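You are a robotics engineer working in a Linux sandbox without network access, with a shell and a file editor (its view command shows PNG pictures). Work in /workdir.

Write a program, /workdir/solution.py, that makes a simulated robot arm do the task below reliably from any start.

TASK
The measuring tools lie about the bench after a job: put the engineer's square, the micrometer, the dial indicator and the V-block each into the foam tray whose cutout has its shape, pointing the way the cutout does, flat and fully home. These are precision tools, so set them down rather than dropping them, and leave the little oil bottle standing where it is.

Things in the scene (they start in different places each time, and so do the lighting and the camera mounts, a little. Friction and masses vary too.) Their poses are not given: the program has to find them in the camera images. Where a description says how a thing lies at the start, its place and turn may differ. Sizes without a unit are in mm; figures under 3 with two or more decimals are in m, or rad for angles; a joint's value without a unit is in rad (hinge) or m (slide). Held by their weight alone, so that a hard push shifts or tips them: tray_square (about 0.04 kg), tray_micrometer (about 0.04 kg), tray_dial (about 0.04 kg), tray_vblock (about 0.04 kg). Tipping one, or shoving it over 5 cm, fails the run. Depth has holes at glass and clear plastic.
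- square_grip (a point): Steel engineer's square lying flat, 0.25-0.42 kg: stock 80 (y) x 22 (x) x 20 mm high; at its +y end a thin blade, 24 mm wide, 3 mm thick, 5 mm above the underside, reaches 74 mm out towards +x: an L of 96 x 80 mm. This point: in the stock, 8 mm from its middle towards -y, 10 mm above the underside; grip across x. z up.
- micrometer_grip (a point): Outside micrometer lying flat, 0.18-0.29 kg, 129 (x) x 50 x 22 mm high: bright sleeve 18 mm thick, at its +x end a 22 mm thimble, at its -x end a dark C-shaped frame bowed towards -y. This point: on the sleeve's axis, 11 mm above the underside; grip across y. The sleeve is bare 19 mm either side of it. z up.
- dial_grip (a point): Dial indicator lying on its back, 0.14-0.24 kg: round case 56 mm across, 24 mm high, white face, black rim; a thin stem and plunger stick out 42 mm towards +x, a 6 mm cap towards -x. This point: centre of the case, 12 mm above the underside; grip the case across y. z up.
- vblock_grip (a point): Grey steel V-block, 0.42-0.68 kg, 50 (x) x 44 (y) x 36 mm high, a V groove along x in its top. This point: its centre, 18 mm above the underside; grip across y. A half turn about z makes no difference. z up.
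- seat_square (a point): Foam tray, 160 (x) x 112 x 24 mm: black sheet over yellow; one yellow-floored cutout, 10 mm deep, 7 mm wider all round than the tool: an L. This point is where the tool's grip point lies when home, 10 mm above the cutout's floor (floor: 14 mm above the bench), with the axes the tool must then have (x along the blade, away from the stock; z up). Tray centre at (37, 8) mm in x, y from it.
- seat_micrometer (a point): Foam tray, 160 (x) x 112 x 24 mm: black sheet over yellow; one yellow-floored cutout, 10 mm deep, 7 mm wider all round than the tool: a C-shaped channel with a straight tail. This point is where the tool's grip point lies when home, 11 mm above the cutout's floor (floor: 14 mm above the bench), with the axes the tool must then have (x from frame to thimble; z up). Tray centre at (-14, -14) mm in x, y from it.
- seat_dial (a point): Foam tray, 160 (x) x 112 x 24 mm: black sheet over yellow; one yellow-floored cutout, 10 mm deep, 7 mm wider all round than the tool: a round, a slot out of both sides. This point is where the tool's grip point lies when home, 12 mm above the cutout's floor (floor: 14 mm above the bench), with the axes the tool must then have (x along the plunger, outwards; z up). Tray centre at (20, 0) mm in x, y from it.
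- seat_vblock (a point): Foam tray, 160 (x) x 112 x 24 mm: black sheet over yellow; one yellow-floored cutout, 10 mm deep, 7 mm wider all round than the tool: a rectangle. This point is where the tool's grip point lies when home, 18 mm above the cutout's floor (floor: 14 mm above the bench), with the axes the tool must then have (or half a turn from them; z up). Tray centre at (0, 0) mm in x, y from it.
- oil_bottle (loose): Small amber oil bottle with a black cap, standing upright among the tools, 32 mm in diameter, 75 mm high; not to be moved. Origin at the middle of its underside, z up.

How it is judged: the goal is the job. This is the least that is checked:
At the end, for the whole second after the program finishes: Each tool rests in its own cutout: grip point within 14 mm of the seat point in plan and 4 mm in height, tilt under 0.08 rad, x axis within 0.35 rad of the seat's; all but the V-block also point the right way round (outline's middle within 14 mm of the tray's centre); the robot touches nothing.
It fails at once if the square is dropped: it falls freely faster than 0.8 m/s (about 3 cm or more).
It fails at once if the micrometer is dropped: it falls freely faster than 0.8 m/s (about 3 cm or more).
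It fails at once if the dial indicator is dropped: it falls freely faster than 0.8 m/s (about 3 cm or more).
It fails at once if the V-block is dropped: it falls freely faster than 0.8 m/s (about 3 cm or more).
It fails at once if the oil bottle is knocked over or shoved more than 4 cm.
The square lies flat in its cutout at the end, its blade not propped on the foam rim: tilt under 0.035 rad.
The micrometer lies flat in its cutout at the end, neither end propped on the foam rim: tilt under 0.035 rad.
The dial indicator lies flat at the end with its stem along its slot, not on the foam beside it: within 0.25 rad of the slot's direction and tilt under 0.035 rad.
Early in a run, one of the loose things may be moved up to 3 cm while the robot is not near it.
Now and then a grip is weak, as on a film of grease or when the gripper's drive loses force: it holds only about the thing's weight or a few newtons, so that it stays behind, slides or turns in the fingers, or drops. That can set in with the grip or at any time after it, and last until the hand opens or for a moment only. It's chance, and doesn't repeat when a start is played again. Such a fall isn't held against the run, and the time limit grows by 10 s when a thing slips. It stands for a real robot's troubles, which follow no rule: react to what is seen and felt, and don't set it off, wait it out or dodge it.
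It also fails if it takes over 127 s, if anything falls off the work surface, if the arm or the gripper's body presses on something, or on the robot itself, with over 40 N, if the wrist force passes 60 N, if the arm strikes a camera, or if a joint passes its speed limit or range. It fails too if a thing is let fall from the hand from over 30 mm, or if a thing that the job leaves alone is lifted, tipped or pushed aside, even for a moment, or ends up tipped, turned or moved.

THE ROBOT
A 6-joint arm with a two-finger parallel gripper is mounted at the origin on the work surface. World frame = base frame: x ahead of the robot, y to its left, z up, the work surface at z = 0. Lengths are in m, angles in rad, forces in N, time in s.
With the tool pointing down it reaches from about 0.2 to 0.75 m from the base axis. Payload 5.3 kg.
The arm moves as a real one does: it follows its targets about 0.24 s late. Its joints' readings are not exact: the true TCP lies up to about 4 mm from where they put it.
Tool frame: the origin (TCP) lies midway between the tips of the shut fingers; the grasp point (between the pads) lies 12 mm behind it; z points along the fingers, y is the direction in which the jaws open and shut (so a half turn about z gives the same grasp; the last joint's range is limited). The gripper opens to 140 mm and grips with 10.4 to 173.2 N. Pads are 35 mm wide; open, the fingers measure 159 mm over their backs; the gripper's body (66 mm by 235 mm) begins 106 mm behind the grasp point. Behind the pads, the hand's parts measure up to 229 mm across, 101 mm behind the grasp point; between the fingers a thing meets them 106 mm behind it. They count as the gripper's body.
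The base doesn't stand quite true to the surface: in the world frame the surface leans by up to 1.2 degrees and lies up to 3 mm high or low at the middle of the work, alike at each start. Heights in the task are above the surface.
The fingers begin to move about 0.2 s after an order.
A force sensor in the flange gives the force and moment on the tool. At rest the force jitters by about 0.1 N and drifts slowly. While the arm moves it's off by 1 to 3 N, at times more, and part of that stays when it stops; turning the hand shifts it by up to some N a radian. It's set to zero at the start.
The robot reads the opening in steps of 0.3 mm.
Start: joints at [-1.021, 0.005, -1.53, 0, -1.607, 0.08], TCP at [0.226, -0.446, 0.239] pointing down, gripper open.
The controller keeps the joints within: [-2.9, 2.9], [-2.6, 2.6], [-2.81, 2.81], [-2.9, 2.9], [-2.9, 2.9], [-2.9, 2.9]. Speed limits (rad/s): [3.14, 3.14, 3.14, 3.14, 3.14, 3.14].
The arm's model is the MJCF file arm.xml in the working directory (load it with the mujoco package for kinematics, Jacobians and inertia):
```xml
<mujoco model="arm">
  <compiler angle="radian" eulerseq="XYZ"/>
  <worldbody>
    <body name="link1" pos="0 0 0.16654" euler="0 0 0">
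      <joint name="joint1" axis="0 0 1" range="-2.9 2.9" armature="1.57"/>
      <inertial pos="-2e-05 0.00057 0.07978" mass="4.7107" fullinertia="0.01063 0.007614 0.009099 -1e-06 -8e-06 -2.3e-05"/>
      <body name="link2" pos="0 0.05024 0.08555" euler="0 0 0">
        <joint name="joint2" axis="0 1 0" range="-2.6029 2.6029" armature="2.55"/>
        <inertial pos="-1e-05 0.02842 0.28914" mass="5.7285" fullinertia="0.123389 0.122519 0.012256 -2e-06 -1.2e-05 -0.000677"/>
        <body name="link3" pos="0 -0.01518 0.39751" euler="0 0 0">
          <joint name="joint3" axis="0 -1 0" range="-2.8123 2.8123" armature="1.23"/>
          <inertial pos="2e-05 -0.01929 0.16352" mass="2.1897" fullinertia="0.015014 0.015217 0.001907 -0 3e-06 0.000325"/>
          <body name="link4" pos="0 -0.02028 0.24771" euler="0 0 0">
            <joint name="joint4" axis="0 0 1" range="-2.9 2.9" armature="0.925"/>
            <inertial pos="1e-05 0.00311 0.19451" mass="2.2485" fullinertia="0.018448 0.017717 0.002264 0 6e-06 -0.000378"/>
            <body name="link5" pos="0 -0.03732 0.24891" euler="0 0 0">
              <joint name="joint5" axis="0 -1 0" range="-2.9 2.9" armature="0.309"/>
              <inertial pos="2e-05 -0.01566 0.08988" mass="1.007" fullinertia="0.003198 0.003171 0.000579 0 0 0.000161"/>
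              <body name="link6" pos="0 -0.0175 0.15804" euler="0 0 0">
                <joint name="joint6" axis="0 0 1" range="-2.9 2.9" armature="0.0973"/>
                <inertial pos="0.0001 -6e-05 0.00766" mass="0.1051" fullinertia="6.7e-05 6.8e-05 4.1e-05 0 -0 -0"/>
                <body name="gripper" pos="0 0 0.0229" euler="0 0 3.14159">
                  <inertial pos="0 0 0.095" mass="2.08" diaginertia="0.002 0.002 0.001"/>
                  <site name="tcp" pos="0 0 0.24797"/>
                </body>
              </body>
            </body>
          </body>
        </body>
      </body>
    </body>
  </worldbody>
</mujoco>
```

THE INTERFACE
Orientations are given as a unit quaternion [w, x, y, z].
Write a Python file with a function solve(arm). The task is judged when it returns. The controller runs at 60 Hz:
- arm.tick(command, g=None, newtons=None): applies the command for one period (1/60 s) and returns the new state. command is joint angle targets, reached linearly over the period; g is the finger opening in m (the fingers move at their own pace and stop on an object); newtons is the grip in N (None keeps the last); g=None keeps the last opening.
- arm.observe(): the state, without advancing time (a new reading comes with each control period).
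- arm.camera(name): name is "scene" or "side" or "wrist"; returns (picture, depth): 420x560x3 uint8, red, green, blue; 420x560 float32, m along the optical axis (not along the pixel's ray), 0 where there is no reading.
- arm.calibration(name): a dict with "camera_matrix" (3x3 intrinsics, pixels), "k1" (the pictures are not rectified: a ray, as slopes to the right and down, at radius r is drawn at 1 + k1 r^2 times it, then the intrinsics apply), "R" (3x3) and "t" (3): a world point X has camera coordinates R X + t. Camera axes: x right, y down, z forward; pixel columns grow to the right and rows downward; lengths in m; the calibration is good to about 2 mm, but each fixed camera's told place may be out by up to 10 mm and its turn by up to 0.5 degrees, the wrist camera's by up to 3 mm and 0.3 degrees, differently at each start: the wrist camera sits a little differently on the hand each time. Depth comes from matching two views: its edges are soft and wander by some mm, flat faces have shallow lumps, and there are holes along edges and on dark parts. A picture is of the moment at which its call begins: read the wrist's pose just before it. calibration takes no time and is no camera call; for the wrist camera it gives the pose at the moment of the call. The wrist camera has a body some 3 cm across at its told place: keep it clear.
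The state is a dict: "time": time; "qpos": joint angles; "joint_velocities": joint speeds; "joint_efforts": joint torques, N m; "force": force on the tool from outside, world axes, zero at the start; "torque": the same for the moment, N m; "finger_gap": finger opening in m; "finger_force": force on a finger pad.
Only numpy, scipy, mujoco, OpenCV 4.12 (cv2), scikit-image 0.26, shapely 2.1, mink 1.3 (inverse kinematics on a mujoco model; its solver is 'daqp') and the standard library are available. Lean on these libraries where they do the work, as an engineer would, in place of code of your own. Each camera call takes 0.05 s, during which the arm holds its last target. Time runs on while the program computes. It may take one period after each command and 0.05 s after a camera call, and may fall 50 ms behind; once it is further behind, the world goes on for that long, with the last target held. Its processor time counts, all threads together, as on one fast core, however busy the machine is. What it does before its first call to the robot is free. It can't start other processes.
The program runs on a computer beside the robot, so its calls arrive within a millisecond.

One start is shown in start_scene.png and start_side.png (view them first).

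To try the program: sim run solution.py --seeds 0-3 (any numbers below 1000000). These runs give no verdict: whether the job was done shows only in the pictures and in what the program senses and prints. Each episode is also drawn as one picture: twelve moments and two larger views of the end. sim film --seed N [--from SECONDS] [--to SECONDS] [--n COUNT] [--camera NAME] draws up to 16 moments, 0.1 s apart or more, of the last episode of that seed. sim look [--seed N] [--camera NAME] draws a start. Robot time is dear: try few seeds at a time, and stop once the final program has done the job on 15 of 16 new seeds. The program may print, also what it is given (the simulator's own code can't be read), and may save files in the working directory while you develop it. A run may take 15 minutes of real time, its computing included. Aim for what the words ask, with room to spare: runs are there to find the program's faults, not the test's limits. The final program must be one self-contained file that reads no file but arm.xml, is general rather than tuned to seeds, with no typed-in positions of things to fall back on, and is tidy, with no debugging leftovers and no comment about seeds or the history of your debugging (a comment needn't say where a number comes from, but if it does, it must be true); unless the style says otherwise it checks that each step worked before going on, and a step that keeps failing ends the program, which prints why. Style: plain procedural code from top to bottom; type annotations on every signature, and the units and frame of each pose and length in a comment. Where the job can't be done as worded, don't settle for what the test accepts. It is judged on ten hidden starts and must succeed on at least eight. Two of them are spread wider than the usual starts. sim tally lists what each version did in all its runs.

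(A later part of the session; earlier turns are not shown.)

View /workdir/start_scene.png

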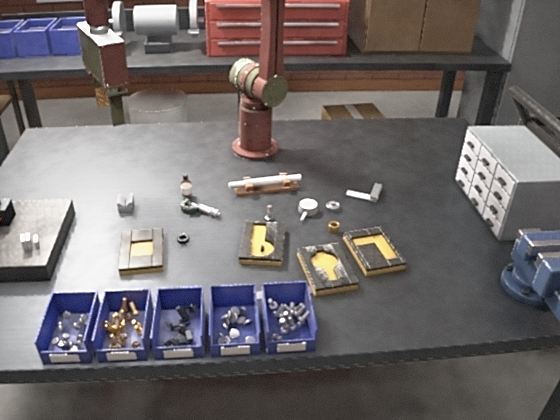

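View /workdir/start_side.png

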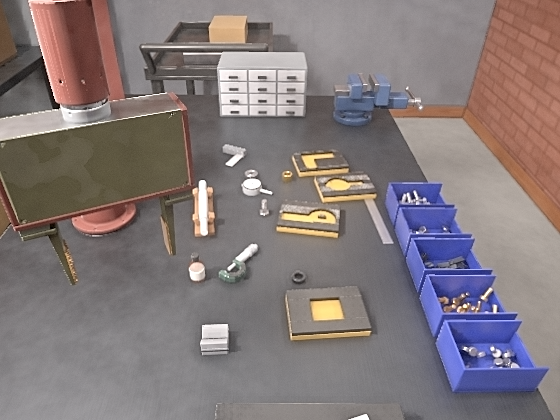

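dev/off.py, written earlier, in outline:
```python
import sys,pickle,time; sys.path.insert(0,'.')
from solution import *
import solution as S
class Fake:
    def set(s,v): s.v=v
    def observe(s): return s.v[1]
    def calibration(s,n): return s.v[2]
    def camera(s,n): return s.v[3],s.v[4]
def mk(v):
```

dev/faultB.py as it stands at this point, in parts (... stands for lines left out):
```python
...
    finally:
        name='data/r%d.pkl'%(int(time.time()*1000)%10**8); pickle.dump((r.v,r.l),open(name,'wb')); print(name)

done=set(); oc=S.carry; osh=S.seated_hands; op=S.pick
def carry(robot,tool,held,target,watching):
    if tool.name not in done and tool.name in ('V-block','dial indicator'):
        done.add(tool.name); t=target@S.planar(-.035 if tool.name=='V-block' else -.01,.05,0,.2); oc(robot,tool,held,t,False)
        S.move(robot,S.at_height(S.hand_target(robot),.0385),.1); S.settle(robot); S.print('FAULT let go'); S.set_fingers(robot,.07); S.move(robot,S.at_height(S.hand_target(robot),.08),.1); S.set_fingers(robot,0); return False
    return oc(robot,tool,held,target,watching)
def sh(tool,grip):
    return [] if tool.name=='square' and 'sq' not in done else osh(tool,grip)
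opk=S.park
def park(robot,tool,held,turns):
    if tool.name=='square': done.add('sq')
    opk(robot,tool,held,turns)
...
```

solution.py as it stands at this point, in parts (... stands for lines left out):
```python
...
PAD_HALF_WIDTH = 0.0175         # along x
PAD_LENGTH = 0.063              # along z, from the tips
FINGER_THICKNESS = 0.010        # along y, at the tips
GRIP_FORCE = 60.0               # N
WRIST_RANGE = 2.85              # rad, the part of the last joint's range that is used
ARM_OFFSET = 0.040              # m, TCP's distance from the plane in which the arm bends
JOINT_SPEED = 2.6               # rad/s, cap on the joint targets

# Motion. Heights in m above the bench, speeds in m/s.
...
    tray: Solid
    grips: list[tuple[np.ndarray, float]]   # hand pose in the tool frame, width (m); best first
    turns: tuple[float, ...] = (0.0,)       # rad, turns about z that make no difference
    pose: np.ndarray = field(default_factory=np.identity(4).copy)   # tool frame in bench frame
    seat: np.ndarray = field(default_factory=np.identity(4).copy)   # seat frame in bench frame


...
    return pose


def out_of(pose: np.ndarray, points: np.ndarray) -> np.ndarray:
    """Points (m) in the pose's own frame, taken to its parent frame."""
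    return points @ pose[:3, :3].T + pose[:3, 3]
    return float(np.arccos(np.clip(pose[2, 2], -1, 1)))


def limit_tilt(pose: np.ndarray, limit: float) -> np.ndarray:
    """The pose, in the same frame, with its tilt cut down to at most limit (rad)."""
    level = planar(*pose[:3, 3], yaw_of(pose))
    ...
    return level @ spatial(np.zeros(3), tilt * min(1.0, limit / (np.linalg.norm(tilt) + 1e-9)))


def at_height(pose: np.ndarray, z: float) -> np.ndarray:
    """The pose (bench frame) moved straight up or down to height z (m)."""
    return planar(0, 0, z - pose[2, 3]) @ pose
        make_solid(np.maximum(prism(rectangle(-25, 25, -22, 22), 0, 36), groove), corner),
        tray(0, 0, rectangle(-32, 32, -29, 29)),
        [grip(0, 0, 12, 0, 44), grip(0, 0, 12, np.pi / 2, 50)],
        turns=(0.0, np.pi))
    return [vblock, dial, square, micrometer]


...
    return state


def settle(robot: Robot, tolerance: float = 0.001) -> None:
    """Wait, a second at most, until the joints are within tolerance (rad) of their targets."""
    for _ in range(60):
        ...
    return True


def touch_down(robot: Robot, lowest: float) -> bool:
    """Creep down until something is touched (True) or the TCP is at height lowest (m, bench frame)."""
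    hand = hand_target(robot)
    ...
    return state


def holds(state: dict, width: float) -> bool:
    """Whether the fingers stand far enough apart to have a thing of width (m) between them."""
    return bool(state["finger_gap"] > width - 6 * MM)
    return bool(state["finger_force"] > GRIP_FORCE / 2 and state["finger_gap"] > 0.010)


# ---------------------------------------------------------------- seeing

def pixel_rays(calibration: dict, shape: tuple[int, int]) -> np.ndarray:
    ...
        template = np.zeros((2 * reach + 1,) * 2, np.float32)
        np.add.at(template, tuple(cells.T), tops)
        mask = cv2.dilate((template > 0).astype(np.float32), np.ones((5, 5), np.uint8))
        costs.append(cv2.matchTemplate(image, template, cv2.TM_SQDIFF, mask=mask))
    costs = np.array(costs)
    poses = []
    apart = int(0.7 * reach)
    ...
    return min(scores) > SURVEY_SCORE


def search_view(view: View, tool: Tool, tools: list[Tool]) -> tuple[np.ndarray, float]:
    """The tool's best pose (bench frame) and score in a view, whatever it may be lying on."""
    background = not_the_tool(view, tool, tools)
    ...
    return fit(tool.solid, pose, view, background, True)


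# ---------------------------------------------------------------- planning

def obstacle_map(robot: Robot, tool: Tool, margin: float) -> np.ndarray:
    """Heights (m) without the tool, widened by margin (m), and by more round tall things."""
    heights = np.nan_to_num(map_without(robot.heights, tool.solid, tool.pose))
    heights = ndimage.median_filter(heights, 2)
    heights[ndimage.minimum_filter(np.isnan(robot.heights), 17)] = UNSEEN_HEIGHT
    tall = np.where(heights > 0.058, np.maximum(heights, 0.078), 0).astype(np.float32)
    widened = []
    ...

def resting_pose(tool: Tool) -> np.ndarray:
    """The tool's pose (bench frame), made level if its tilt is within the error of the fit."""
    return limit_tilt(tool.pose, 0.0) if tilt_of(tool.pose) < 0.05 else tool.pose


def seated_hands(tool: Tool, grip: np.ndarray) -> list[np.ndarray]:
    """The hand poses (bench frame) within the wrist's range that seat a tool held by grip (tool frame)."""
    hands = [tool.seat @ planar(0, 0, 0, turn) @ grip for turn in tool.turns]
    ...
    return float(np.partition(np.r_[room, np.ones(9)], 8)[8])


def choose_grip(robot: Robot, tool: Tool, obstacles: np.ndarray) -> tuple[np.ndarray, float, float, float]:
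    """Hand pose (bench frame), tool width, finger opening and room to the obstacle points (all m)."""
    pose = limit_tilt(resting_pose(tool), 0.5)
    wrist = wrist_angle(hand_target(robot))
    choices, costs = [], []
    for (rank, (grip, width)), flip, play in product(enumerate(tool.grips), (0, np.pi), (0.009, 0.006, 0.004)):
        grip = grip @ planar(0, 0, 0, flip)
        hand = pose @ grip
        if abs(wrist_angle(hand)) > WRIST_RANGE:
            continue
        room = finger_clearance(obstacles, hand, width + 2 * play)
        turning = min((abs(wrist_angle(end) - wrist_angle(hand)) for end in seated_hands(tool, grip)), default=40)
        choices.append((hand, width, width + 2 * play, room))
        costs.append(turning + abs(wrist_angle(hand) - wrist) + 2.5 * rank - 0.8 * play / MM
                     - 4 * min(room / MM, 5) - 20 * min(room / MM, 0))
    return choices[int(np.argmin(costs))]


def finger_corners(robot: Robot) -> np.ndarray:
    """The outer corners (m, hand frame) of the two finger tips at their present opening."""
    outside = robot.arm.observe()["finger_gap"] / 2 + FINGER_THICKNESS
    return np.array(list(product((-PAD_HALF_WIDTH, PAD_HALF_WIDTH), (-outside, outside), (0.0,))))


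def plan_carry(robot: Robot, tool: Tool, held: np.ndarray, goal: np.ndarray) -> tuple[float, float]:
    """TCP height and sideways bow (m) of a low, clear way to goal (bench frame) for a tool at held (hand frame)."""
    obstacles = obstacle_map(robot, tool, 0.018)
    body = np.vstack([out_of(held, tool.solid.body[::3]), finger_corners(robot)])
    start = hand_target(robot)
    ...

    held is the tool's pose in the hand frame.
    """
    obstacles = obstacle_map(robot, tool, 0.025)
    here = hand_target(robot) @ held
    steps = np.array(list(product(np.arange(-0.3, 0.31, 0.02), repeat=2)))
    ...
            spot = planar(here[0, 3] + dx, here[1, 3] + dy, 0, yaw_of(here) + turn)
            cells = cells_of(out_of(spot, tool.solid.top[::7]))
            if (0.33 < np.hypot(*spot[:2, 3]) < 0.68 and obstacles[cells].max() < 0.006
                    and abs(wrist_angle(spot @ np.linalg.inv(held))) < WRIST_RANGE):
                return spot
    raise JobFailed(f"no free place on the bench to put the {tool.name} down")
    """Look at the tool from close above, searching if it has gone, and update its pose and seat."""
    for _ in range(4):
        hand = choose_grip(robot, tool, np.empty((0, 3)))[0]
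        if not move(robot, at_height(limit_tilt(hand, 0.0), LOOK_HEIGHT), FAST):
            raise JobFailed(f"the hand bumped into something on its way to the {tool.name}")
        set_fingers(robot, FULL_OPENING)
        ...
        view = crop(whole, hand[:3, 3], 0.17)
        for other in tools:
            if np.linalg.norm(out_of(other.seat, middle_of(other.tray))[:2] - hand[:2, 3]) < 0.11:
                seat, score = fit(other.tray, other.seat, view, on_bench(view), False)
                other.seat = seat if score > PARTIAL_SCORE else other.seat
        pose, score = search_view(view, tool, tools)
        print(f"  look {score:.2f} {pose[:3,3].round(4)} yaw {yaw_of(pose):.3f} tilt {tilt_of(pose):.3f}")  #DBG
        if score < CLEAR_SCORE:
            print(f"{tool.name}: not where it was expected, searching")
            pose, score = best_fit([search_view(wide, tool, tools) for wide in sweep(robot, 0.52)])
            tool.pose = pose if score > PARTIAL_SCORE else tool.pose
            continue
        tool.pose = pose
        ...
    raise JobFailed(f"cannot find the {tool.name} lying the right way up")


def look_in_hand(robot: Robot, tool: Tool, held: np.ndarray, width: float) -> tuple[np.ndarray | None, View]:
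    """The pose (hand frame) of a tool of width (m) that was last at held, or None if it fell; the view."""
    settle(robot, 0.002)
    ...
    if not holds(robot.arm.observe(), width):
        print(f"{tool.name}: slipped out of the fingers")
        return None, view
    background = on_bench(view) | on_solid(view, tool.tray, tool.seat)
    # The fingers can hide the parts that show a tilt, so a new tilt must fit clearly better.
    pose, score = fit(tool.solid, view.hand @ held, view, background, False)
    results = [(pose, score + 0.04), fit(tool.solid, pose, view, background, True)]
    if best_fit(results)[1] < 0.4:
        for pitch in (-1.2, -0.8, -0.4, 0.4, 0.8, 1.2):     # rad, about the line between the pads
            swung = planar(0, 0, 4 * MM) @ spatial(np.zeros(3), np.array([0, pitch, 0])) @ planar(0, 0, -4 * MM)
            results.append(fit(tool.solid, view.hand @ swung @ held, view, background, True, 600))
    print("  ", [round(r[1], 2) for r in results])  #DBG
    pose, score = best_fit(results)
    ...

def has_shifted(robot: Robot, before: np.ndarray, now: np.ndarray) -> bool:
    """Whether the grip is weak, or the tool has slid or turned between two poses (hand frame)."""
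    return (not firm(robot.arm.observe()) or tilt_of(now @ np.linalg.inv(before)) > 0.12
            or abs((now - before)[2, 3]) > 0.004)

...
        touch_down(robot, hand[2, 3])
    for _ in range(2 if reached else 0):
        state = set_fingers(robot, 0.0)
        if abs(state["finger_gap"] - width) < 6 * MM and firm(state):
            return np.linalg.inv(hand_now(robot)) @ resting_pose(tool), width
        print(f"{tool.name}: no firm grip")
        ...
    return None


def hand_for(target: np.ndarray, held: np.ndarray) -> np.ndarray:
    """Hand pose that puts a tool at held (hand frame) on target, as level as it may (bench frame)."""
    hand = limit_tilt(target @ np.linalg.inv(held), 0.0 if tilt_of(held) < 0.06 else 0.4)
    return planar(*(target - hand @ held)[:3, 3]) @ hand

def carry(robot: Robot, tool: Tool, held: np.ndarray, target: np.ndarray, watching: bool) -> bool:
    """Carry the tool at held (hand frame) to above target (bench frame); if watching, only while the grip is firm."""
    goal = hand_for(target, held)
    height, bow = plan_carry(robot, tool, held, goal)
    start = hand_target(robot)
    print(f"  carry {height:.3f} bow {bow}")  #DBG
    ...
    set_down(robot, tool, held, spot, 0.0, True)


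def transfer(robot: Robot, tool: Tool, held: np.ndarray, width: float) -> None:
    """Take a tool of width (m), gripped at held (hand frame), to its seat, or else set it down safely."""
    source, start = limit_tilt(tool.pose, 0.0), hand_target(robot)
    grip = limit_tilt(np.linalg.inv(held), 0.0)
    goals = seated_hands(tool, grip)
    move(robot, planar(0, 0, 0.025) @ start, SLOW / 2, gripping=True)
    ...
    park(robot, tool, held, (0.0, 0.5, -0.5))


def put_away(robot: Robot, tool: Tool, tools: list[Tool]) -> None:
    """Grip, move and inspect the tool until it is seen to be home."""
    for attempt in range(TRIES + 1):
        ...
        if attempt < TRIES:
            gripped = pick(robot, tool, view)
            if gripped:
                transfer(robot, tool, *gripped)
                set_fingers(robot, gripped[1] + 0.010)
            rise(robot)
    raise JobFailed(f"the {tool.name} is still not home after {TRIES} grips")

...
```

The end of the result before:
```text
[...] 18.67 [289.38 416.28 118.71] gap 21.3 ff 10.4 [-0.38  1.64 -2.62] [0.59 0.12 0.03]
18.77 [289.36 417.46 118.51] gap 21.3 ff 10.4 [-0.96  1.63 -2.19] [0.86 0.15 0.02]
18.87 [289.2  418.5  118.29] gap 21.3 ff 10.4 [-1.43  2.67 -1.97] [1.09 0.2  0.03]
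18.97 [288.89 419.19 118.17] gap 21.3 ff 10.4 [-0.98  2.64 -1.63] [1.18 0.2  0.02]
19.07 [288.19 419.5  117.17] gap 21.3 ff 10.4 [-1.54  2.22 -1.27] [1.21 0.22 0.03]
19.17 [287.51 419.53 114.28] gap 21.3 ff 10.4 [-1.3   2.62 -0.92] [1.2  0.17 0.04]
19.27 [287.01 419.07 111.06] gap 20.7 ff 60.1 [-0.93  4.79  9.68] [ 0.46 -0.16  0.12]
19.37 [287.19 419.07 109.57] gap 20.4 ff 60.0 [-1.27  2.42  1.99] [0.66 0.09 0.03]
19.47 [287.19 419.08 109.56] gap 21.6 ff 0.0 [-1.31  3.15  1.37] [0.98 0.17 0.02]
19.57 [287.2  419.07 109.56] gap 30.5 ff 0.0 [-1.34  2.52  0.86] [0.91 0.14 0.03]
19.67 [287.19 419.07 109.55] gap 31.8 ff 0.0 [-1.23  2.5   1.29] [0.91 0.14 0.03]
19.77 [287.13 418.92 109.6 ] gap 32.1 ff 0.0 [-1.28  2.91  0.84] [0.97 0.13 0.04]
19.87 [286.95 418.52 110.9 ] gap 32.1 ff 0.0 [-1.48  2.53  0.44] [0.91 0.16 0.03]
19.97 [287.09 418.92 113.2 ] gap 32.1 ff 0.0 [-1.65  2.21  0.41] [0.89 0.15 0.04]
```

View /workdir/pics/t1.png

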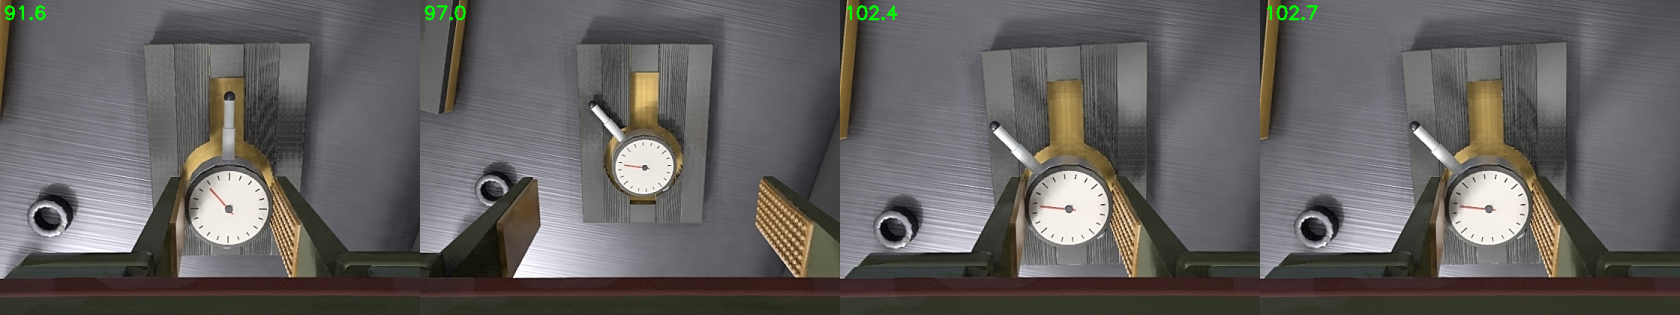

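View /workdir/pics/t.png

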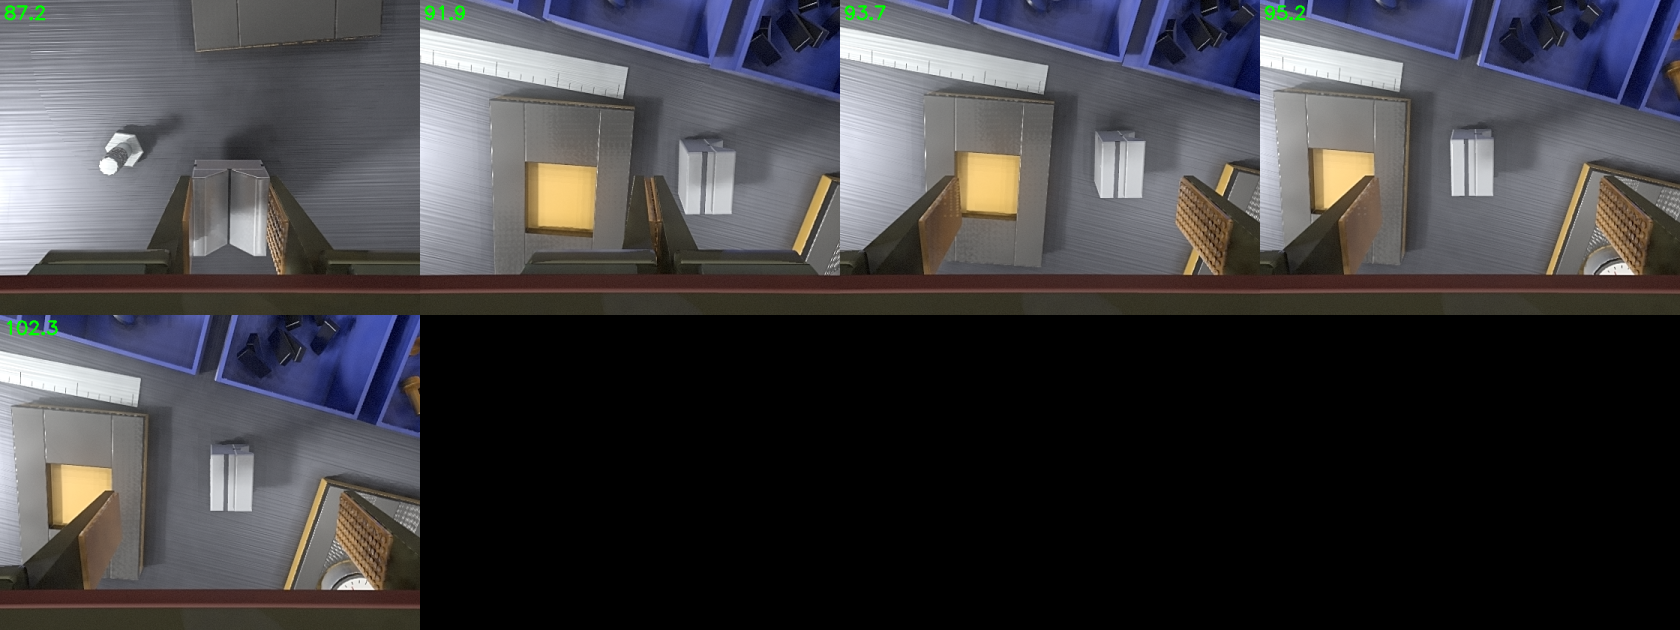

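```bash
cd /workdir; cat > dev/off2.py <<'E'
import sys; sys.path.insert(0,'dev')
from off import *
tools=make_tools()
def load(f,t):
    v,l=pickle.load(open(f,'rb')); r=mk(v[0]); 
    def views():
        out=[]
        for x in v[1:5]: r.arm.set(x); out.append(take_view(r))
        return out
    a,b,c=fit_plane(np.vstack([w.points[on_bench(w)][::50] for w in views()])); r.bench=spatial(np.array([0,0,c]),np.array([b,-a,0]))
    vs=views(); [update_map(r,w) for w in vs]; find_trays(tools,r.heights,vs); find_tools(tools,r.heights,vs)
    r.arm.set(min(v,key=lambda x:abs(x[1]['time']-t))); w=take_view(r); return r,crop(w,w.hand[:3,3],.17)
of=S.fit
def fit2(solid,pose,*a):
    p,s=of(solid,pose,*a); print('   ',pose[:3,3],round(yaw_of(pose),2),'->',p[:3,3],round(yaw_of(p),2),p[2,:3],round(s,2)); return p,s
if __name__=='__main__':
  for f,t,i in (('data/r24511668.pkl',97,1),('data/r24633983.pkl',93.7,0),('data/r24633983.pkl',95.2,0),('data/r24633983.pkl',109.4,0)):
    r,w=load(f,t); T=tools[i]; T.seat=of(T.tray,T.seat,w,on_bench(w),False)[0]; T.pose=T.seat.copy()
    S.fit=fit2; search_view(w,T,tools); S.fit=of
    if i==1:
      bg=not_the_tool(w,T,tools); h=height_map(w.points,np.where(bg,0,w.height)); cv2.imwrite('pics/t.png',cv2.resize(np.clip(np.nan_to_num(h)/.04*255,0,255).astype('u1')[90:200,20:130],None,fx=6,fy=6,interpolation=0))
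E
python dev/off2.py
```

View /workdir/pics/t.png

```text
tray fit scores: [0.82 0.83 0.75 0.8 ]
tool fit scores: [1.   0.79 0.98 0.76]
    [ 0.5608 -0.3886  0.013 ] 0.19 -> [ 0.561  -0.3882  0.0157] 0.22 [0.0727 0.0429 0.9964] 0.79
    [ 0.5554 -0.3907  0.0159] 0.21 -> [ 0.5612 -0.3884  0.0158] 0.3 [0.0618 0.0365 0.9974] 0.79
    [ 0.5576 -0.3923  0.016 ] -2.93 -> [ 0.5615 -0.3882  0.0155] -3.0 [-0.0586 -0.0509  0.997 ] 0.81
    [ 0.5456 -0.3907  0.0149] 2.93 -> [ 0.5611 -0.388   0.0156] 2.97 [-0.0379 -0.0621  0.9974] 0.8
    [ 0.5444 -0.3887  0.0147] -2.72 -> [ 0.561  -0.3882  0.0155] -2.98 [-0.0624 -0.0405  0.9972] 0.79
    [ 0.5615 -0.3882  0.0155] -3.0 -> [ 0.5613 -0.388   0.0156] -3.01 [-0.0657 -0.0514  0.9965] 0.81
tray fit scores: [0.8  0.84 0.83 0.84]
tool fit scores: [1.1  0.81 0.88 1.1 ]
    [ 0.6547 -0.0732  0.0118] 0.18 -> [ 0.6227 -0.0422 -0.0272] 0.23 [-0.4044  0.2428  0.8817] 0.0
    [ 0.708  -0.186   0.0104] 0.21 -> [ 0.7075 -0.1853  0.011 ] 0.25 [-0.0091  0.0538  0.9985] -0.3
    [ 0.708  -0.186   0.0104] -2.93 -> [ 0.7079 -0.1857  0.0111] -2.88 [ 0.0034 -0.0317  0.9995] -0.3
    [ 0.813  -0.168   0.0039] 2.93 -> [ 0.8137 -0.1622  0.0079] 3.09 [-0.0157 -0.2704  0.9626] -0.6
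    [ 0.813  -0.168   0.0039] -0.21 -> [ 0.8178 -0.162   0.0078] -0.21 [-0.0082  0.2538  0.9672] -0.64
    [ 0.6227 -0.0422 -0.0272] 0.23 -> [ 0.6312 -0.0426 -0.0281] 0.39 [-0.0314 -0.115   0.9929] 0.0
tray fit scores: [0.8  0.84 0.83 0.84]
tool fit scores: [1.1  0.81 0.88 1.1 ]
    [ 0.6549 -0.0733  0.0118] 0.18 -> [ 0.6231 -0.1066  0.0282] 0.37 [0.128  0.1411 0.9817] 0.0
    [ 0.708  -0.183   0.0104] 0.21 -> [ 0.7076 -0.1757  0.0126] 0.31 [0.1585 0.1511 0.9757] -0.42
    [ 0.708  -0.183   0.0104] -2.93 -> [ 0.7075 -0.1747  0.0127] -2.81 [-0.1651 -0.1841  0.9689] -0.44
    [ 0.813  -0.282   0.0245] 3.14 -> [ 0.82   -0.2868  0.037 ] 3.09 [0.0146 0.1628 0.9866] -0.9
    [ 0.813  -0.285   0.0234] -0.21 -> [ 0.8243 -0.2856  0.0296] -0.01 [0.0964 0.1057 0.9897] -0.25
    [ 0.6231 -0.1066  0.0282] 0.37 -> [ 0.6413 -0.0912  0.0194] -0.1 [0.8369 0.2126 0.5043] 0.0
tray fit scores: [0.8  0.84 0.83 0.84]
tool fit scores: [1.1  0.81 0.88 1.1 ]
    [ 0.6553 -0.0733  0.0118] 0.18 -> [ 0.6553 -0.0604  0.0724] 0.27 [-0.1528 -0.0663  0.986 ] 0.0
    [ 0.717  -0.222   0.0102] 0.21 -> [ 0.7159 -0.2154  0.0129] 0.21 [-0.0068  0.1872  0.9823] -0.61
    [ 0.717  -0.222   0.0102] -2.93 -> [ 0.7165 -0.2177  0.0129] -2.93 [ 0.0001 -0.1058  0.9944] -0.54
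    [ 0.813  -0.288   0.0178] 3.14 -> [ 0.8146 -0.2833  0.0257] 3.1 [ 0.1384 -0.1859  0.9728] -0.86
    [ 0.813  -0.288   0.0167] 0.21 -> [ 0.8188 -0.2881  0.0227] -0.1 [ 0.0555 -0.2781  0.959 ] -0.58
    [ 0.6553 -0.0604  0.0724] 0.27 -> [ 0.6553 -0.0604  0.0724] 0.27 [-0.1528 -0.0663  0.986 ] 0.0
```

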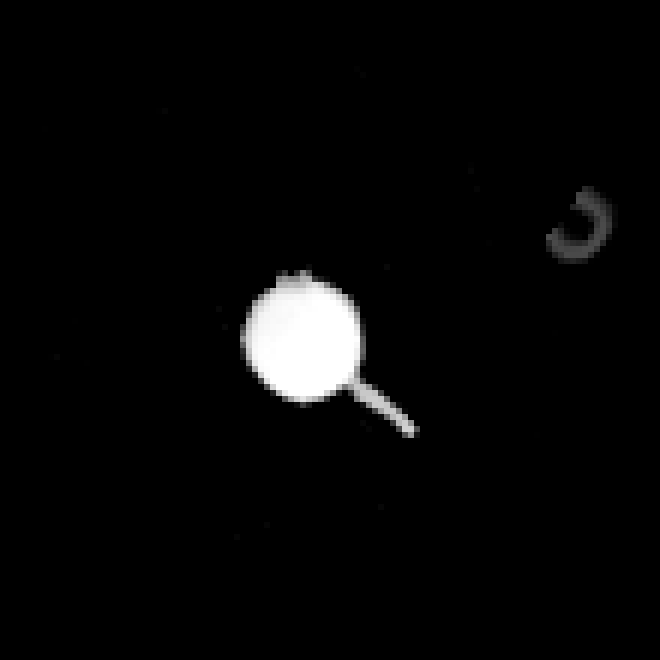

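```bash
cd /workdir; python - <<'E'
exec(open('dev/ed.py').read())
rep("        costs.append(cv2.matchTemplate(image, template, cv2.TM_SQDIFF, mask=mask))",
"""        costs.append(cv2.matchTemplate(image, template, cv2.TM_SQDIFF, mask=mask)
                     - cv2.matchTemplate(image, template, cv2.TM_CCORR) * (cap < 0.01))""")
rep(" * (cap < 0.01))",")")
section("def search_view(","# ---------------------------------------------------------------- planning",'''def laid_on(heights: np.ndarray, solid: Solid, pose: np.ndarray) -> np.ndarray:
    """The pose (bench frame) raised or lowered until the solid's top is at the map's height (m)."""
    body = out_of(pose, solid.body)
    return planar(0, 0, np.percentile(np.nan_to_num(heights[cells_of(body)]), 85) - body[:, 2].max()) @ pose


def search_view(view: View, tool: Tool, tools: list[Tool]) -> tuple[np.ndarray, float]:
    """The tool's best pose (bench frame) and score in a view, whatever it may be lying on."""
    background = not_the_tool(view, tool, tools)
    heights = height_map(view.points, np.where(background, 0, view.height))
    matches = match_shape(heights, tool.solid, 0.0, 0.007, 3, 2)
    starts = [tool.pose] + [laid_on(heights, tool.solid, match) for match in matches]
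    results = [fit(tool.solid, start, view, background, True, 500) for start in starts]
    if best_fit(results)[1] < 0.85:
        for match, yaw, tumble in product(matches[:3], (0, np.pi / 2), tool.tumbles):
            start = laid_on(heights, tool.solid, match @ planar(0, 0, 0, yaw) @ tumble)
            results.append(fit(tool.solid, start, view, background, True, 500))
    return fit(tool.solid, best_fit(results)[0], view, background, True)


''')
rep("""    pose: np.ndarray = field(default_factory=np.identity(4).copy)   # tool frame in bench frame
""","""    tumbles: tuple[np.ndarray, ...] = ()    # fallen-over poses (tool frame) it can be righted from
    pose: np.ndarray = field(default_factory=np.identity(4).copy)   # tool frame in bench frame
""")
rep("""        turns=(0.0, np.pi))
""","""        turns=(0.0, np.pi),
        tumbles=tuple(pivoted(18 * MM, np.pi / 2 * np.array(quarters))
                      for quarters in ((1, 0, 0), (-1, 0, 0), (0, 1, 0), (0, -1, 0), (2, 0, 0))))
""")
rep("def out_of(",'''def pivoted(height: float, rotvec: np.ndarray) -> np.ndarray:
    """Pose turned by a rotation vector (rad) about the point height (m) up the caller's z axis."""
    return spatial(np.array([0, 0, height]), rotvec) @ planar(0, 0, -height)


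def out_of(''')
section("def limit_tilt(","def at_height(",'''def levelled(pose: np.ndarray) -> np.ndarray:
    """The pose, in the same frame, without its tilt."""
    return planar(*pose[:3, 3], yaw_of(pose))


''')
import re
s=s.replace("limit_tilt(tool.pose, 0.0)","levelled(tool.pose)").replace("limit_tilt(hand, 0.0)","levelled(hand)").replace("limit_tilt(np.linalg.inv(held), 0.0)","levelled(np.linalg.inv(held))")
rep("def seated_hands(",'''def within_lean(hand: np.ndarray) -> np.ndarray:
    """The hand pose (bench frame), turned about its pads until it leans no more than it may."""
    yaw = np.arctan2(-hand[0, 1], hand[1, 1])
    roll = np.clip(np.arcsin(np.clip(hand[2, 1], -1, 1)), -MAX_ROLL, MAX_ROLL)
    pitch = np.clip(np.arctan2(-hand[2, 0], hand[2, 2]), -MAX_PITCH, MAX_PITCH)
    rotvec = Rotation.from_euler("ZXY", [yaw, roll, pitch]).as_rotvec()
    return spatial(out_of(hand, np.array([0, 0, 0.008])), rotvec) @ planar(0, 0, -0.008)


def hand_for(target: np.ndarray, held: np.ndarray) -> np.ndarray:
    """Hand pose that puts a tool at held (hand frame) on target, as level as it may (bench frame)."""
    hand = target @ np.linalg.inv(held)
    hand = levelled(hand) if tilt_of(held) < 0.06 else within_lean(hand)
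    return planar(*(target - hand @ held)[:3, 3]) @ hand


def seated_hands(''')
section('''def hand_for(target: np.ndarray, held: np.ndarray) -> np.ndarray:
    """Hand pose that puts a tool at held (hand frame) on target, as level as it may (bench frame)."""
    hand = limit_tilt''',"def carry(","")
rep("JOINT_SPEED = 2.6 ","MAX_PITCH, MAX_ROLL = 0.55, 0.25    # rad, lean about y and x that keeps the body above the bottle\nJOINT_SPEED = 2.6 ")
section("def choose_grip(","def finger_corners(",'''def choose_grip(robot: Robot, tool: Tool, obstacles: np.ndarray) -> tuple[np.ndarray, float, float, float]:
    """Hand pose (bench frame), tool width, finger opening and room to the obstacle points (all m).

    Room for the fingers counts most, then being able to reach the seat with the same grip,
    then the tool's preferred grips, a wide opening and little wrist travel.
    """
    wrist = wrist_angle(hand_target(robot))
    choices, costs = [], []
    for (rank, (grip, width)), flip in product(enumerate(tool.grips), (0, np.pi)):
        grip = grip @ planar(0, 0, 0, flip)
        wanted = resting_pose(tool) @ grip
        hand = within_lean(wanted)
        if abs(wrist_angle(hand)) > WRIST_RANGE:
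            continue
        askew = max(abs(wanted[2, 1]) - MAX_ROLL, 0)
        turning = min((abs(wrist_angle(end) - wrist_angle(hand)) for end in seated_hands(tool, grip)), default=14)
        for play in (9, 6, 4):      # mm between each pad and the tool
            room = finger_clearance(obstacles, hand, width + 2 * play * MM)
            choices.append((hand, width, width + 2 * play * MM, room))
            costs.append(200 * askew - 20 * min(room / MM, 0) - 4 * min(room / MM, 5) + turning
                         + 5 * min(rank, 1) + rank - 0.8 * play + abs(wrist_angle(hand) - wrist) / 2)
    return choices[int(np.argmin(costs))]


''')
rep("abs(wrist_angle(spot @ np.linalg.inv(held))) < WRIST_RANGE","abs(wrist_angle(hand_for(spot, held))) < WRIST_RANGE")
# motion guards
section("def move(","def touch_down(",'''def move(robot: Robot, goal: np.ndarray, speed: float, bow: float = 0.0, least_grip: float = 0.0) -> bool:
    """Move the hand smoothly to goal (bench frame) at a mean speed (m/s), bowing by bow (m).

    Stops and returns False on a bump, or when the grip falls below least_grip (N).
    """
    start = hand_target(robot)
    length = np.hypot(np.linalg.norm(goal[:3, 3] - start[:3, 3]), 2.3 * bow)
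    turn = max(abs(wrist_angle(goal) - wrist_angle(start)), 3 * np.linalg.norm(goal[:3, 2] - start[:3, 2]))
    ticks = int((0.3 + max(length / speed, turn / 1.6)) / PERIOD)
    u = np.arange(1, ticks + 1) / ticks
    rest = robot.arm.observe()["force"][2]
    for hand in route(start, goal, u ** 3 * (10 - 15 * u + 6 * u ** 2), bow):
        state = command(robot, hand)
        bumped = state["force"][2] - rest > BUMP_FORCE
        if bumped or grip_of(state) < least_grip:
            # The arm trails its targets: keep it from sinking any further.
            command(robot, at_height(hand, max(hand[2, 3], hand_now(robot)[2, 3] + bumped * MM)))
            return False
    return True


''')
section("def holds(","# ---------------------------------------------------------------- seeing","")
rep("def settle(",'''def grip_of(state: dict) -> float:
    """The force (N) with which the pads press on a thing; zero if they only press on each other."""
    return float(state["finger_force"]) if state["finger_gap"] > 4 * MM else 0.0


def settle(''')
rep("GRIP_FORCE = 60.0               # N\n","GRIP_FORCE = 60.0               # N, as ordered\nFIRM_GRIP, ANY_GRIP = 30.0, 0.5     # N, as felt\n")
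rep("abs(state[\"finger_gap\"] - width) < 6 * MM and firm(state)","abs(state[\"finger_gap\"] - width) < 6 * MM and grip_of(state) > FIRM_GRIP")
section("def look_in_hand(","    background = on_bench(view) | on_solid(view, tool.tray",'''def look_in_hand(robot: Robot, tool: Tool, held: np.ndarray) -> tuple[np.ndarray | None, View]:
    """The pose (hand frame) of a tool that was last at held, or None if it has fallen; the view."""
    tool.pose = at_height(hand_now(robot) @ held, 0.0)      # where to look for it if it has
    settle(robot, 0.002)
    view = take_view(robot)
    view = crop(view, view.hand[:3, 3], 0.18)
    if grip_of(robot.arm.observe()) < ANY_GRIP and set_fingers(robot, 0.0)["finger_gap"] < 4 * MM:
        print(f"{tool.name}: slipped out of the fingers")
        return None, view
''')
rep("            swung = planar(0, 0, 4 * MM) @ spatial(np.zeros(3), np.array([0, pitch, 0])) @ planar(0, 0, -4 * MM)\n            results.append(fit(tool.solid, view.hand @ swung @ held, view, background, True, 600))",
"            swung = view.hand @ pivoted(4 * MM, np.array([0, pitch, 0])) @ held\n            results.append(fit(tool.solid, swung, view, background, True, 600))")
rep("(not firm(robot.arm.observe()) or tilt_of","(grip_of(robot.arm.observe()) < FIRM_GRIP or tilt_of")
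section("def carry(","def put_away(",'''def carry(robot: Robot, tool: Tool, held: np.ndarray, target: np.ndarray, least_grip: float) -> None:
    """Carry the tool at held (hand frame) to above target (bench frame), while the grip is least_grip (N)."""
    goal = hand_for(target, held)
    height, bow = plan_carry(robot, held, goal)
    start = hand_target(robot)
    print(f"  carry {height:.3f} bow {bow}")  #DBG
    if start[2, 3] > height - 3 * MM or move(robot, at_height(start, height), SLOW, least_grip=least_grip):
        move(robot, at_height(goal, height), CARRY, bow, least_grip)


def set_down(robot: Robot, tool: Tool, held: np.ndarray, target: np.ndarray, rim: float) -> float:
    """Lower the tool at held (hand frame) onto target (bench frame) until it touches.

    rim (m) is how far above the target its surroundings stand. Returns how far (m) short
    of the target it came to rest.
    """
    start = hand_target(robot)
    hand = hand_for(target, held)
    lowest = min(out_of(hand @ held, tool.solid.body)[:, 2].min(),
                 out_of(hand, finger_corners(robot))[:, 2].min() - rim)
    contact = hand[2, 3] + target[2, 3] - lowest        # m, TCP height at which it should touch
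    if np.hypot(*(hand - start)[:2, 3]) > 0.006:
        move(robot, at_height(hand, start[2, 3]), SLOW, least_grip=ANY_GRIP)
    above = at_height(hand, min(contact + max(rim + 0.004, 0.008), start[2, 3]))
    arrived = move(robot, above, SLOW, least_grip=ANY_GRIP)
    settle(robot, 0.003)
    if robot.arm.observe()["finger_gap"] > 4 * MM and (arrived or hand_now(robot)[2, 3] > contact):
        touch_down(robot, contact - 0.004)
    tool.pose = target
    print(f"  touched {(hand_now(robot)[2, 3] - contact)*1000:.1f} mm")  #DBG
    return hand_now(robot)[2, 3] - contact


def park(robot: Robot, tool: Tool, held: np.ndarray, turns: tuple[float, ...]) -> None:
    """Set the tool at held (hand frame) down on a free part of the bench, turned by one of turns (rad)."""
    spot = free_spot(robot, tool, held, turns)
    carry(robot, tool, held, spot, ANY_GRIP)
    now, _ = look_in_hand(robot, tool, held)
    if now is not None:
        set_down(robot, tool, now, spot, 0.0)


def refit_seat(tool: Tool, view: View) -> None:
    """Update the tool's seat from a view that shows at least part of its tray."""
    seat, score = fit(tool.tray, tool.seat, view, on_bench(view), False)
    if score < PARTIAL_SCORE:
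        starts = [planar(*step, 0) @ tool.seat for step in product((-0.02, 0, 0.02), repeat=2)]     # m
        seat, score = best_fit([fit(tool.tray, start, view, on_bench(view), False, 800) for start in starts])
    print(f"  seat {score:.2f} {((seat-tool.seat)[:3,3]*1000).round(1)} {wrap(yaw_of(seat)-yaw_of(tool.seat)):.3f}")  #DBG
    if score > PARTIAL_SCORE:
        tool.seat = seat


def transfer(robot: Robot, tool: Tool, held: np.ndarray) -> None:
    """Take a tool gripped at held (hand frame) to its seat, or else set it down safely."""
    start, lying = hand_target(robot), tool.pose
    source = at_height(levelled(lying), out_of(lying, tool.solid.body)[:, 2].min())
    move(robot, planar(0, 0, 0.025) @ start, SLOW / 2, least_grip=FIRM_GRIP)
    now, _ = look_in_hand(robot, tool, held)
    if now is None:
        return
    if has_shifted(robot, held, now):
        print(f"{tool.name}: the grip is giving way, putting it back")
        set_down(robot, tool, now, source, CUTOUT_DEPTH if source[2, 3] > 0.005 else 0.0)
        return
    held = now
    robot.heights = map_without(robot.heights, tool.solid, lying)
    if tilt_of(held) > MAX_PITCH:
        print(f"{tool.name}: has fallen over, righting it on the bench")
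        park(robot, tool, held, (0.0, 0.8, -0.8))
        return
    grip = levelled(np.linalg.inv(held))
    goals = seated_hands(tool, grip)
    if not goals:
        print(f"{tool.name}: the wrist cannot turn far enough, regripping on the bench")
        park(robot, tool, held, (0.8, -0.8, 1.4, -1.4))
        return

    goal = goals[int(np.argmin([abs(wrist_angle(hand) - wrist_angle(start)) for hand in goals]))]
    turn = np.linalg.inv(tool.seat) @ goal @ np.linalg.inv(grip)    # the tool's pose in the seat frame
    for _ in range(3):
        carry(robot, tool, held, tool.seat @ turn, FIRM_GRIP)
        now, view = look_in_hand(robot, tool, held)
        if now is None:
            return
        shifted, held = has_shifted(robot, held, now), now
        if np.hypot(*(view.hand @ held - tool.seat)[:2, 3]) < 0.04 and tilt_of(held) < MAX_PITCH:
            refit_seat(tool, view)
            short = set_down(robot, tool, held, tool.seat @ turn, CUTOUT_DEPTH)
            if short < 0.005 or grip_of(robot.arm.observe()) < FIRM_GRIP:
                return
            print(f"{tool.name}: touched down {short / MM:.0f} mm too high, lining up again")
        elif shifted:
            break
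    print(f"{tool.name}: cannot be seated with this grip, setting it down")
    park(robot, tool, held, (0.0, 0.5, -0.5))


''')
rep("""                transfer(robot, tool, *gripped)
                set_fingers(robot, gripped[1] + 0.010)
""","""                held, width = gripped
                transfer(robot, tool, held)
                set_fingers(robot, width + 0.010)
""")
rep('''def obstacle_map(robot: Robot, tool: Tool, margin: float) -> np.ndarray:
    """Heights (m) without the tool, widened by margin (m), and by more round tall things."""
    heights = np.nan_to_num(map_without(robot.heights, tool.solid, tool.pose))
    heights = ndimage.median_filter(heights, 2)
''','''def obstacle_map(robot: Robot, margin: float) -> np.ndarray:
    """The height map (m) widened by margin (m), and by more round tall things such as the bottle."""
    heights = ndimage.median_filter(np.nan_to_num(robot.heights), 2)
''')
rep("def plan_carry(robot: Robot, tool: Tool, held","def plan_carry(robot: Robot, tool: Tool, held")
rep("plan_carry(robot, held, goal)","plan_carry(robot, tool, held, goal)")
rep("obstacle_map(robot, tool, 0.018)","obstacle_map(robot, 0.018)")
rep("obstacle_map(robot, tool, 0.025)","obstacle_map(robot, 0.025)")
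rep("""                seat, score = fit(other.tray, other.seat, view, on_bench(view), False)
                other.seat = seat if score > PARTIAL_SCORE else other.seat
""","""                refit_seat(other, view)
""")
rep("""            pose, score = best_fit([search_view(wide, tool, tools) for wide in sweep(robot, 0.52)])
""","""            wider = [crop(wide, tool.pose[:3, 3], 0.3) for wide in sweep(robot, 0.52)]
            pose, score = best_fit([search_view(wide, tool, tools) for wide in wider])
""")
# refit_seat belongs with the other seeing functions
i=s.index("def refit_seat"); j=s.index("def transfer("); f=s[i:j]; s=s[:i]+s[j:]
rep("def laid_on(",f+"def laid_on(")
save()
r=open('dev/rec.py').read()
open('dev/faultB.py','w').write(r+'''
done=set(); oc=S.carry
off={'V-block':(-.035,.05,.2),'dial indicator':(0,0,.7),'square':(0.0,-.05,.5),'micrometer':(.03,.045,.4)}
def carry(robot,tool,held,target,lg):
    if tool.name not in done:
        done.add(tool.name); x,y,a=off[tool.name]; t=target@S.planar(x,y,0,a); oc(robot,tool,held,t,lg)
        S.move(robot,S.at_height(S.hand_target(robot),.0385),.1); S.settle(robot); S.print('FAULT let go'); S.set_fingers(robot,robot.arm.observe()['finger_gap']+.025); S.move(robot,S.at_height(S.hand_target(robot),.08),.1); robot.arm.tick(robot.kinematics.q,0); return
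    return oc(robot,tool,held,target,lg)
S.carry=carry
''')
E
python dev/off2.py | grep -v "\-0\.[0-9]*$" | awk '$NF>0.6'; sim run dev/faultB.py --seeds 6 | grep -v "    \["
```

```text
tray fit scores: [0.82 0.83 0.78 0.8 ]
tool fit scores: [1.   0.79 0.98 0.76]
    [ 0.5608 -0.3886  0.013 ] 0.19 -> [ 0.561  -0.3882  0.0157] 0.22 [0.0727 0.0429 0.9964] 0.79
    [ 0.558  -0.3884  0.02  ] 0.84 -> [ 0.5613 -0.3877  0.0155] 0.89 [0.0714 0.0044 0.9974] 0.96
    [ 0.5576 -0.3923  0.02  ] -2.93 -> [ 0.5614 -0.3878  0.0156] -3.0 [-0.0562 -0.0515  0.9971] 0.81
    [ 0.5531 -0.4021  0.0193] -1.47 -> [ 0.5613 -0.3884  0.0155] -1.54 [-0.0571  0.0405  0.9975] 0.8
    [ 0.5426 -0.3893  0.0194] -2.93 -> [ 0.5613 -0.3881  0.0156] -2.65 [-0.0669 -0.0322  0.9972] 0.81
    [ 0.5414 -0.3823  0.0194] 2.72 -> [ 0.5615 -0.3876  0.0157] 2.86 [-0.0208 -0.0664  0.9976] 0.76
    [ 0.5613 -0.3877  0.0155] 0.89 -> [ 0.5613 -0.3882  0.0155] 0.89 [0.0715 0.0009 0.9974] 0.95
tray fit scores: [0.8  0.84 0.83 0.84]
tool fit scores: [1.1  0.81 0.88 1.1 ]
    [ 0.7043 -0.1684  0.0244] 0.21 -> [ 0.7023 -0.1652  0.0197] 0.27 [0.0051 1.     0.0043] 0.95
    [ 0.7117 -0.2036  0.0244] 0.21 -> [ 0.7116 -0.1997  0.0196] 0.27 [-0.0003 -1.      0.0057] 0.87
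    [ 0.7117 -0.2036  0.0204] 1.78 -> [ 0.7137 -0.1985  0.0169] 1.81 [-1.      0.0019 -0.0087] 0.8
    [ 0.7043 -0.1684  0.0194] 1.78 -> [ 0.7051 -0.1646  0.0169] 1.82 [ 1.      0.0035 -0.007 ] 0.85
    [ 0.7117 -0.2036  0.0244] -2.93 -> [ 0.7118 -0.1996  0.0197] -2.87 [-0.0018  1.      0.002 ] 0.87
    [ 0.7043 -0.1684  0.0244] -2.93 -> [ 0.7023 -0.1652  0.0197] -2.87 [-0.0052 -1.      0.0044] 0.95
    [ 0.7043 -0.1684  0.0204] -1.36 -> [ 0.7054 -0.1644  0.017 ] -1.33 [-0.9999  0.0064 -0.0138] 0.85
    [ 0.7117 -0.2036  0.0194] -1.36 -> [ 0.7142 -0.199   0.0168] -1.32 [ 1.      0.0085 -0.0006] 0.79
    [ 0.7023 -0.1652  0.0197] 0.27 -> [ 0.7024 -0.1653  0.0198] 0.26 [ 0.0038  1.     -0.001 ] 0.95
tray fit scores: [0.8  0.84 0.83 0.84]
tool fit scores: [1.1  0.81 0.88 1.1 ]
    [ 0.7043 -0.1654  0.0243] 0.21 -> [ 0.7026 -0.1658  0.0194] 0.28 [0.0102 0.9999 0.01  ] 0.85
    [ 0.7117 -0.2006  0.0243] 0.21 -> [ 0.7125 -0.2004  0.0197] 0.27 [ 0.0098 -0.9999 -0.005 ] 0.83
    [ 0.7117 -0.2006  0.0203] 1.78 -> [ 0.7148 -0.1986  0.0168] 1.84 [-0.9999 -0.0109 -0.008 ] 0.76
    [ 0.7043 -0.1654  0.0193] 1.78 -> [ 0.705  -0.1649  0.0167] 1.8 [ 1.     -0.0043  0.0042] 0.77
    [ 0.7117 -0.2006  0.0243] -2.93 -> [ 0.7125 -0.2004  0.0197] -2.87 [-0.01    0.9999 -0.0053] 0.83
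    [ 0.7043 -0.1654  0.0243] -2.93 -> [ 0.7026 -0.1658  0.0194] -2.86 [-0.0102 -0.9999  0.01  ] 0.85
    [ 0.7043 -0.1654  0.0203] -1.36 -> [ 0.7053 -0.1655  0.0165] -1.3 [-0.9999  0.0078  0.0099] 0.76
    [ 0.7117 -0.2006  0.0193] -1.36 -> [ 0.7144 -0.1986  0.0169] -1.31 [ 0.9999  0.0094 -0.0103] 0.77
    [ 0.7026 -0.1658  0.0194] 0.28 -> [ 0.7024 -0.1658  0.0194] 0.28 [0.0061 0.9999 0.0105] 0.85
tray fit scores: [0.8  0.84 0.83 0.84]
tool fit scores: [1.1  0.81 0.88 1.1 ]
    [ 0.7133 -0.2044  0.024 ] 0.21 -> [ 0.7124 -0.201   0.0196] 0.24 [0.0027 1.     0.0015] 0.85
    [ 0.7207 -0.2396  0.024 ] 0.21 -> [ 0.7206 -0.2366  0.0199] 0.22 [ 0.0035 -0.9999 -0.0124] 0.81
    [ 0.7207 -0.2396  0.0201] 1.78 -> [ 0.7237 -0.2354  0.0168] 1.81 [-1.     -0.0011 -0.0025] 0.75
    [ 0.7133 -0.2044  0.0191] 1.78 -> [ 0.7155 -0.2011  0.0168] 1.8 [ 0.9999 -0.0152 -0.0081] 0.77
    [ 0.7207 -0.2396  0.024 ] -2.93 -> [ 0.7206 -0.2366  0.0199] -2.92 [-0.0034  0.9999 -0.0126] 0.81
    [ 0.7133 -0.2044  0.0241] -2.93 -> [ 0.7126 -0.2013  0.0197] -2.92 [-0.0021 -1.     -0.004 ] 0.85
    [ 0.7133 -0.2044  0.0201] -1.36 -> [ 0.7154 -0.2011  0.0166] -1.34 [-0.9999  0.0095  0.0063] 0.76
    [ 0.7207 -0.2396  0.0191] -1.36 -> [ 0.7228 -0.2348  0.0168] -1.36 [ 1.     -0.0084 -0.0042] 0.75
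    [ 0.7126 -0.2013  0.0197] -2.92 -> [ 0.7125 -0.2014  0.0197] -2.91 [-0.0058 -1.     -0.005 ] 0.85
seed 6: ran (109.4 s, 16.17 s of it while the program computed)
  peaks (forces smoothed over 0.04 s; joint_speed as a share of its limit): {'wrist_N': 6.91, 'joint_speed': 0.74}
  printed:
      5.0 tray fit scores: [0.82 0.84 0.78 0.81]
      5.0 tool fit scores: [1.   0.79 0.98 0.74]
     10.1   look 1.04 [ 0.3184  0.389  -0.0015] yaw 1.946 tilt 0.006
     10.1   grip room 58.4 open 0.062 wrist -0.98
     14.8   in hand 0.98 d [-0.1  0.2 -0.4] rot [-0.    -0.     0.002] gap 0.0439 ff 60.0
     14.8   carry 0.060 bow 0.0
     18.9 FAULT let go
     20.8 V-block: slipped out of the fingers
     22.6   seat 0.84 [-0.2 -1.1 -1.2] 0.011
     22.6   look 1.02 [ 0.6239 -0.104   0.0226] yaw 0.105 tilt 0.006
     22.6   grip room 1000.0 open 0.062 wrist -0.21
     28.1   in hand 0.98 d [-0.2  0.1 -0.3] rot [-0.     0.    -0.008] gap 0.0439 ff 59.9
     28.1   carry 0.059 bow 0.0
     29.3   in hand 0.98 d [ 0.  -0.  -0.1] rot [-0.     0.    -0.001] gap 0.0439 ff 59.9
     29.3   seat 0.48 [-0.1 -0.3 -0.1] 0.003
     32.2   touched -0.0 mm
     34.0   seat 0.75 [-0.3  0.2  0. ] -0.000
     34.0   look 1.05 [ 0.6538 -0.159   0.0125] yaw -0.076 tilt 0.009
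     34.0 V-block: home at 34.7 s, 1.1 mm from the seat, tilt 0.009 rad
     36.0   look 0.96 [ 0.5985 -0.024  -0.0009] yaw 1.095 tilt 0.003
     36.0   grip room 39.0 open 0.040 wrist 0.51
     40.2   in hand 0.62 d [ 0.   0.6 -0.4] rot [-0.    -0.    -0.008] gap 0.0216 ff 60.0
     40.2   carry 0.059 bow 0.0
     42.8 FAULT let go
     44.8 square: slipped out of the fingers
     46.6   seat 0.65 [ 0.8 -1.3 -0.5] 0.004
     46.6   look 0.91 [0.487  0.0916 0.0232] yaw 0.485 tilt 0.005
     46.6   grip room 1000.0 open 0.040 wrist 1.36
     51.3   in hand 0.61 d [ 0.4  0.3 -0.3] rot [ 0.    -0.    -0.004] gap 0.0216 ff 60.0
     51.3   carry 0.056 bow 0.0
     52.9   in hand 0.61 d [ 0.1  0.2 -0. ] rot [-0.     0.     0.001] gap 0.0216 ff 60.0
     52.9   seat 0.57 [-0.1  0.2 -0.4] -0.005
     55.7   touched 0.5 mm
     57.5   seat 0.66 [-0.2  0.1  0.2] 0.002
     57.5   look 0.95 [0.4884 0.1428 0.0131] yaw -0.036 tilt 0.001
     57.5 square: home at 58.3 s, 1.0 mm from the seat, tilt 0.001 rad
     59.5   look 1.05 [ 0.4011  0.1817 -0.0015] yaw 1.225 tilt 0.015
     59.5   grip room 12.0 open 0.036 wrist 2.43
     63.8   in hand 0.80 d [ 0.6  0.  -0.4] rot [-0.     0.     0.003] gap 0.0162 ff 59.4
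     63.8   carry 0.060 bow 0.0
     67.1 FAULT let go
     69.1 micrometer: slipped out of the fingers
     70.8   seat 0.79 [-0.6  0.2 -0.6] -0.009
     70.8   look 1.03 [0.4548 0.3111 0.0202] yaw -2.718 tilt 0.085
     70.8   grip room 35.2 open 0.036 wrist 0.25
     75.0   in hand 0.82 d [-0.2  0.2 -0.3] rot [0. 0. 0.] gap 0.0162 ff 59.5
     75.0   carry 0.055 bow 0.0
     76.9   in hand 0.81 d [ 0.1  0.1 -0.1] rot [-0.    -0.    -0.004] gap 0.0162 ff 59.5
     76.9   seat 0.53 [-0.   0.  -0.4] -0.006
     79.7   touched 0.1 mm
     81.6   seat 0.75 [ 0.  -0.   0.2] 0.003
     81.6   look 1.05 [0.4878 0.3526 0.0119] yaw 3.126 tilt 0.020
     81.6 micrometer: home at 82.5 s, 0.8 mm from the seat, tilt 0.020 rad
     84.8   look 0.93 [ 3.877e-01 -3.397e-01 -1.000e-04] yaw -0.173 tilt 0.009
     84.8   grip room 49.2 open 0.074 wrist -0.47
     88.9   in hand 0.89 d [-0.1 -0.4 -0.4] rot [ 0.     0.    -0.001] gap 0.0550 ff 60.0
     88.9   carry 0.057 bow 0.0
     91.5 FAULT let go
     93.5 dial indicator: slipped out of the fingers
     95.2   seat 0.75 [-1.3 -1.4 -1.5] 0.007
     95.2   look 0.95 [ 0.5625 -0.3876  0.0156] yaw 0.885 tilt 0.077
     95.2   grip room 1000.0 open 0.074 wrist -1.43
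    100.7   in hand 0.89 d [-0.2  0.1 -0.2] rot [-0.     0.    -0.004] gap 0.0550 ff 60.0
    100.7   carry 0.056 bow 0.0
    102.6   in hand 0.89 d [0.  0.1 0. ] rot [-0.     0.    -0.004] gap 0.0550 ff 60.0
    102.6   seat 0.54 [-0.3  0.5 -0.2] -0.000
    105.4   touched 0.9 mm
    107.2   seat 0.75 [ 0.6 -0.1  0.1] 0.003
    107.2   look 0.94 [ 0.5606 -0.389   0.0134] yaw 0.193 tilt 0.006
    107.2 dial indicator: home at 108.0 s, 0.2 mm from the seat, tilt 0.006 rad
    107.2 all four tools are home
    data/r25014777.pkl
seed 6 drawn, picture: /workdir/pics/film_19_6.png
1 run
```

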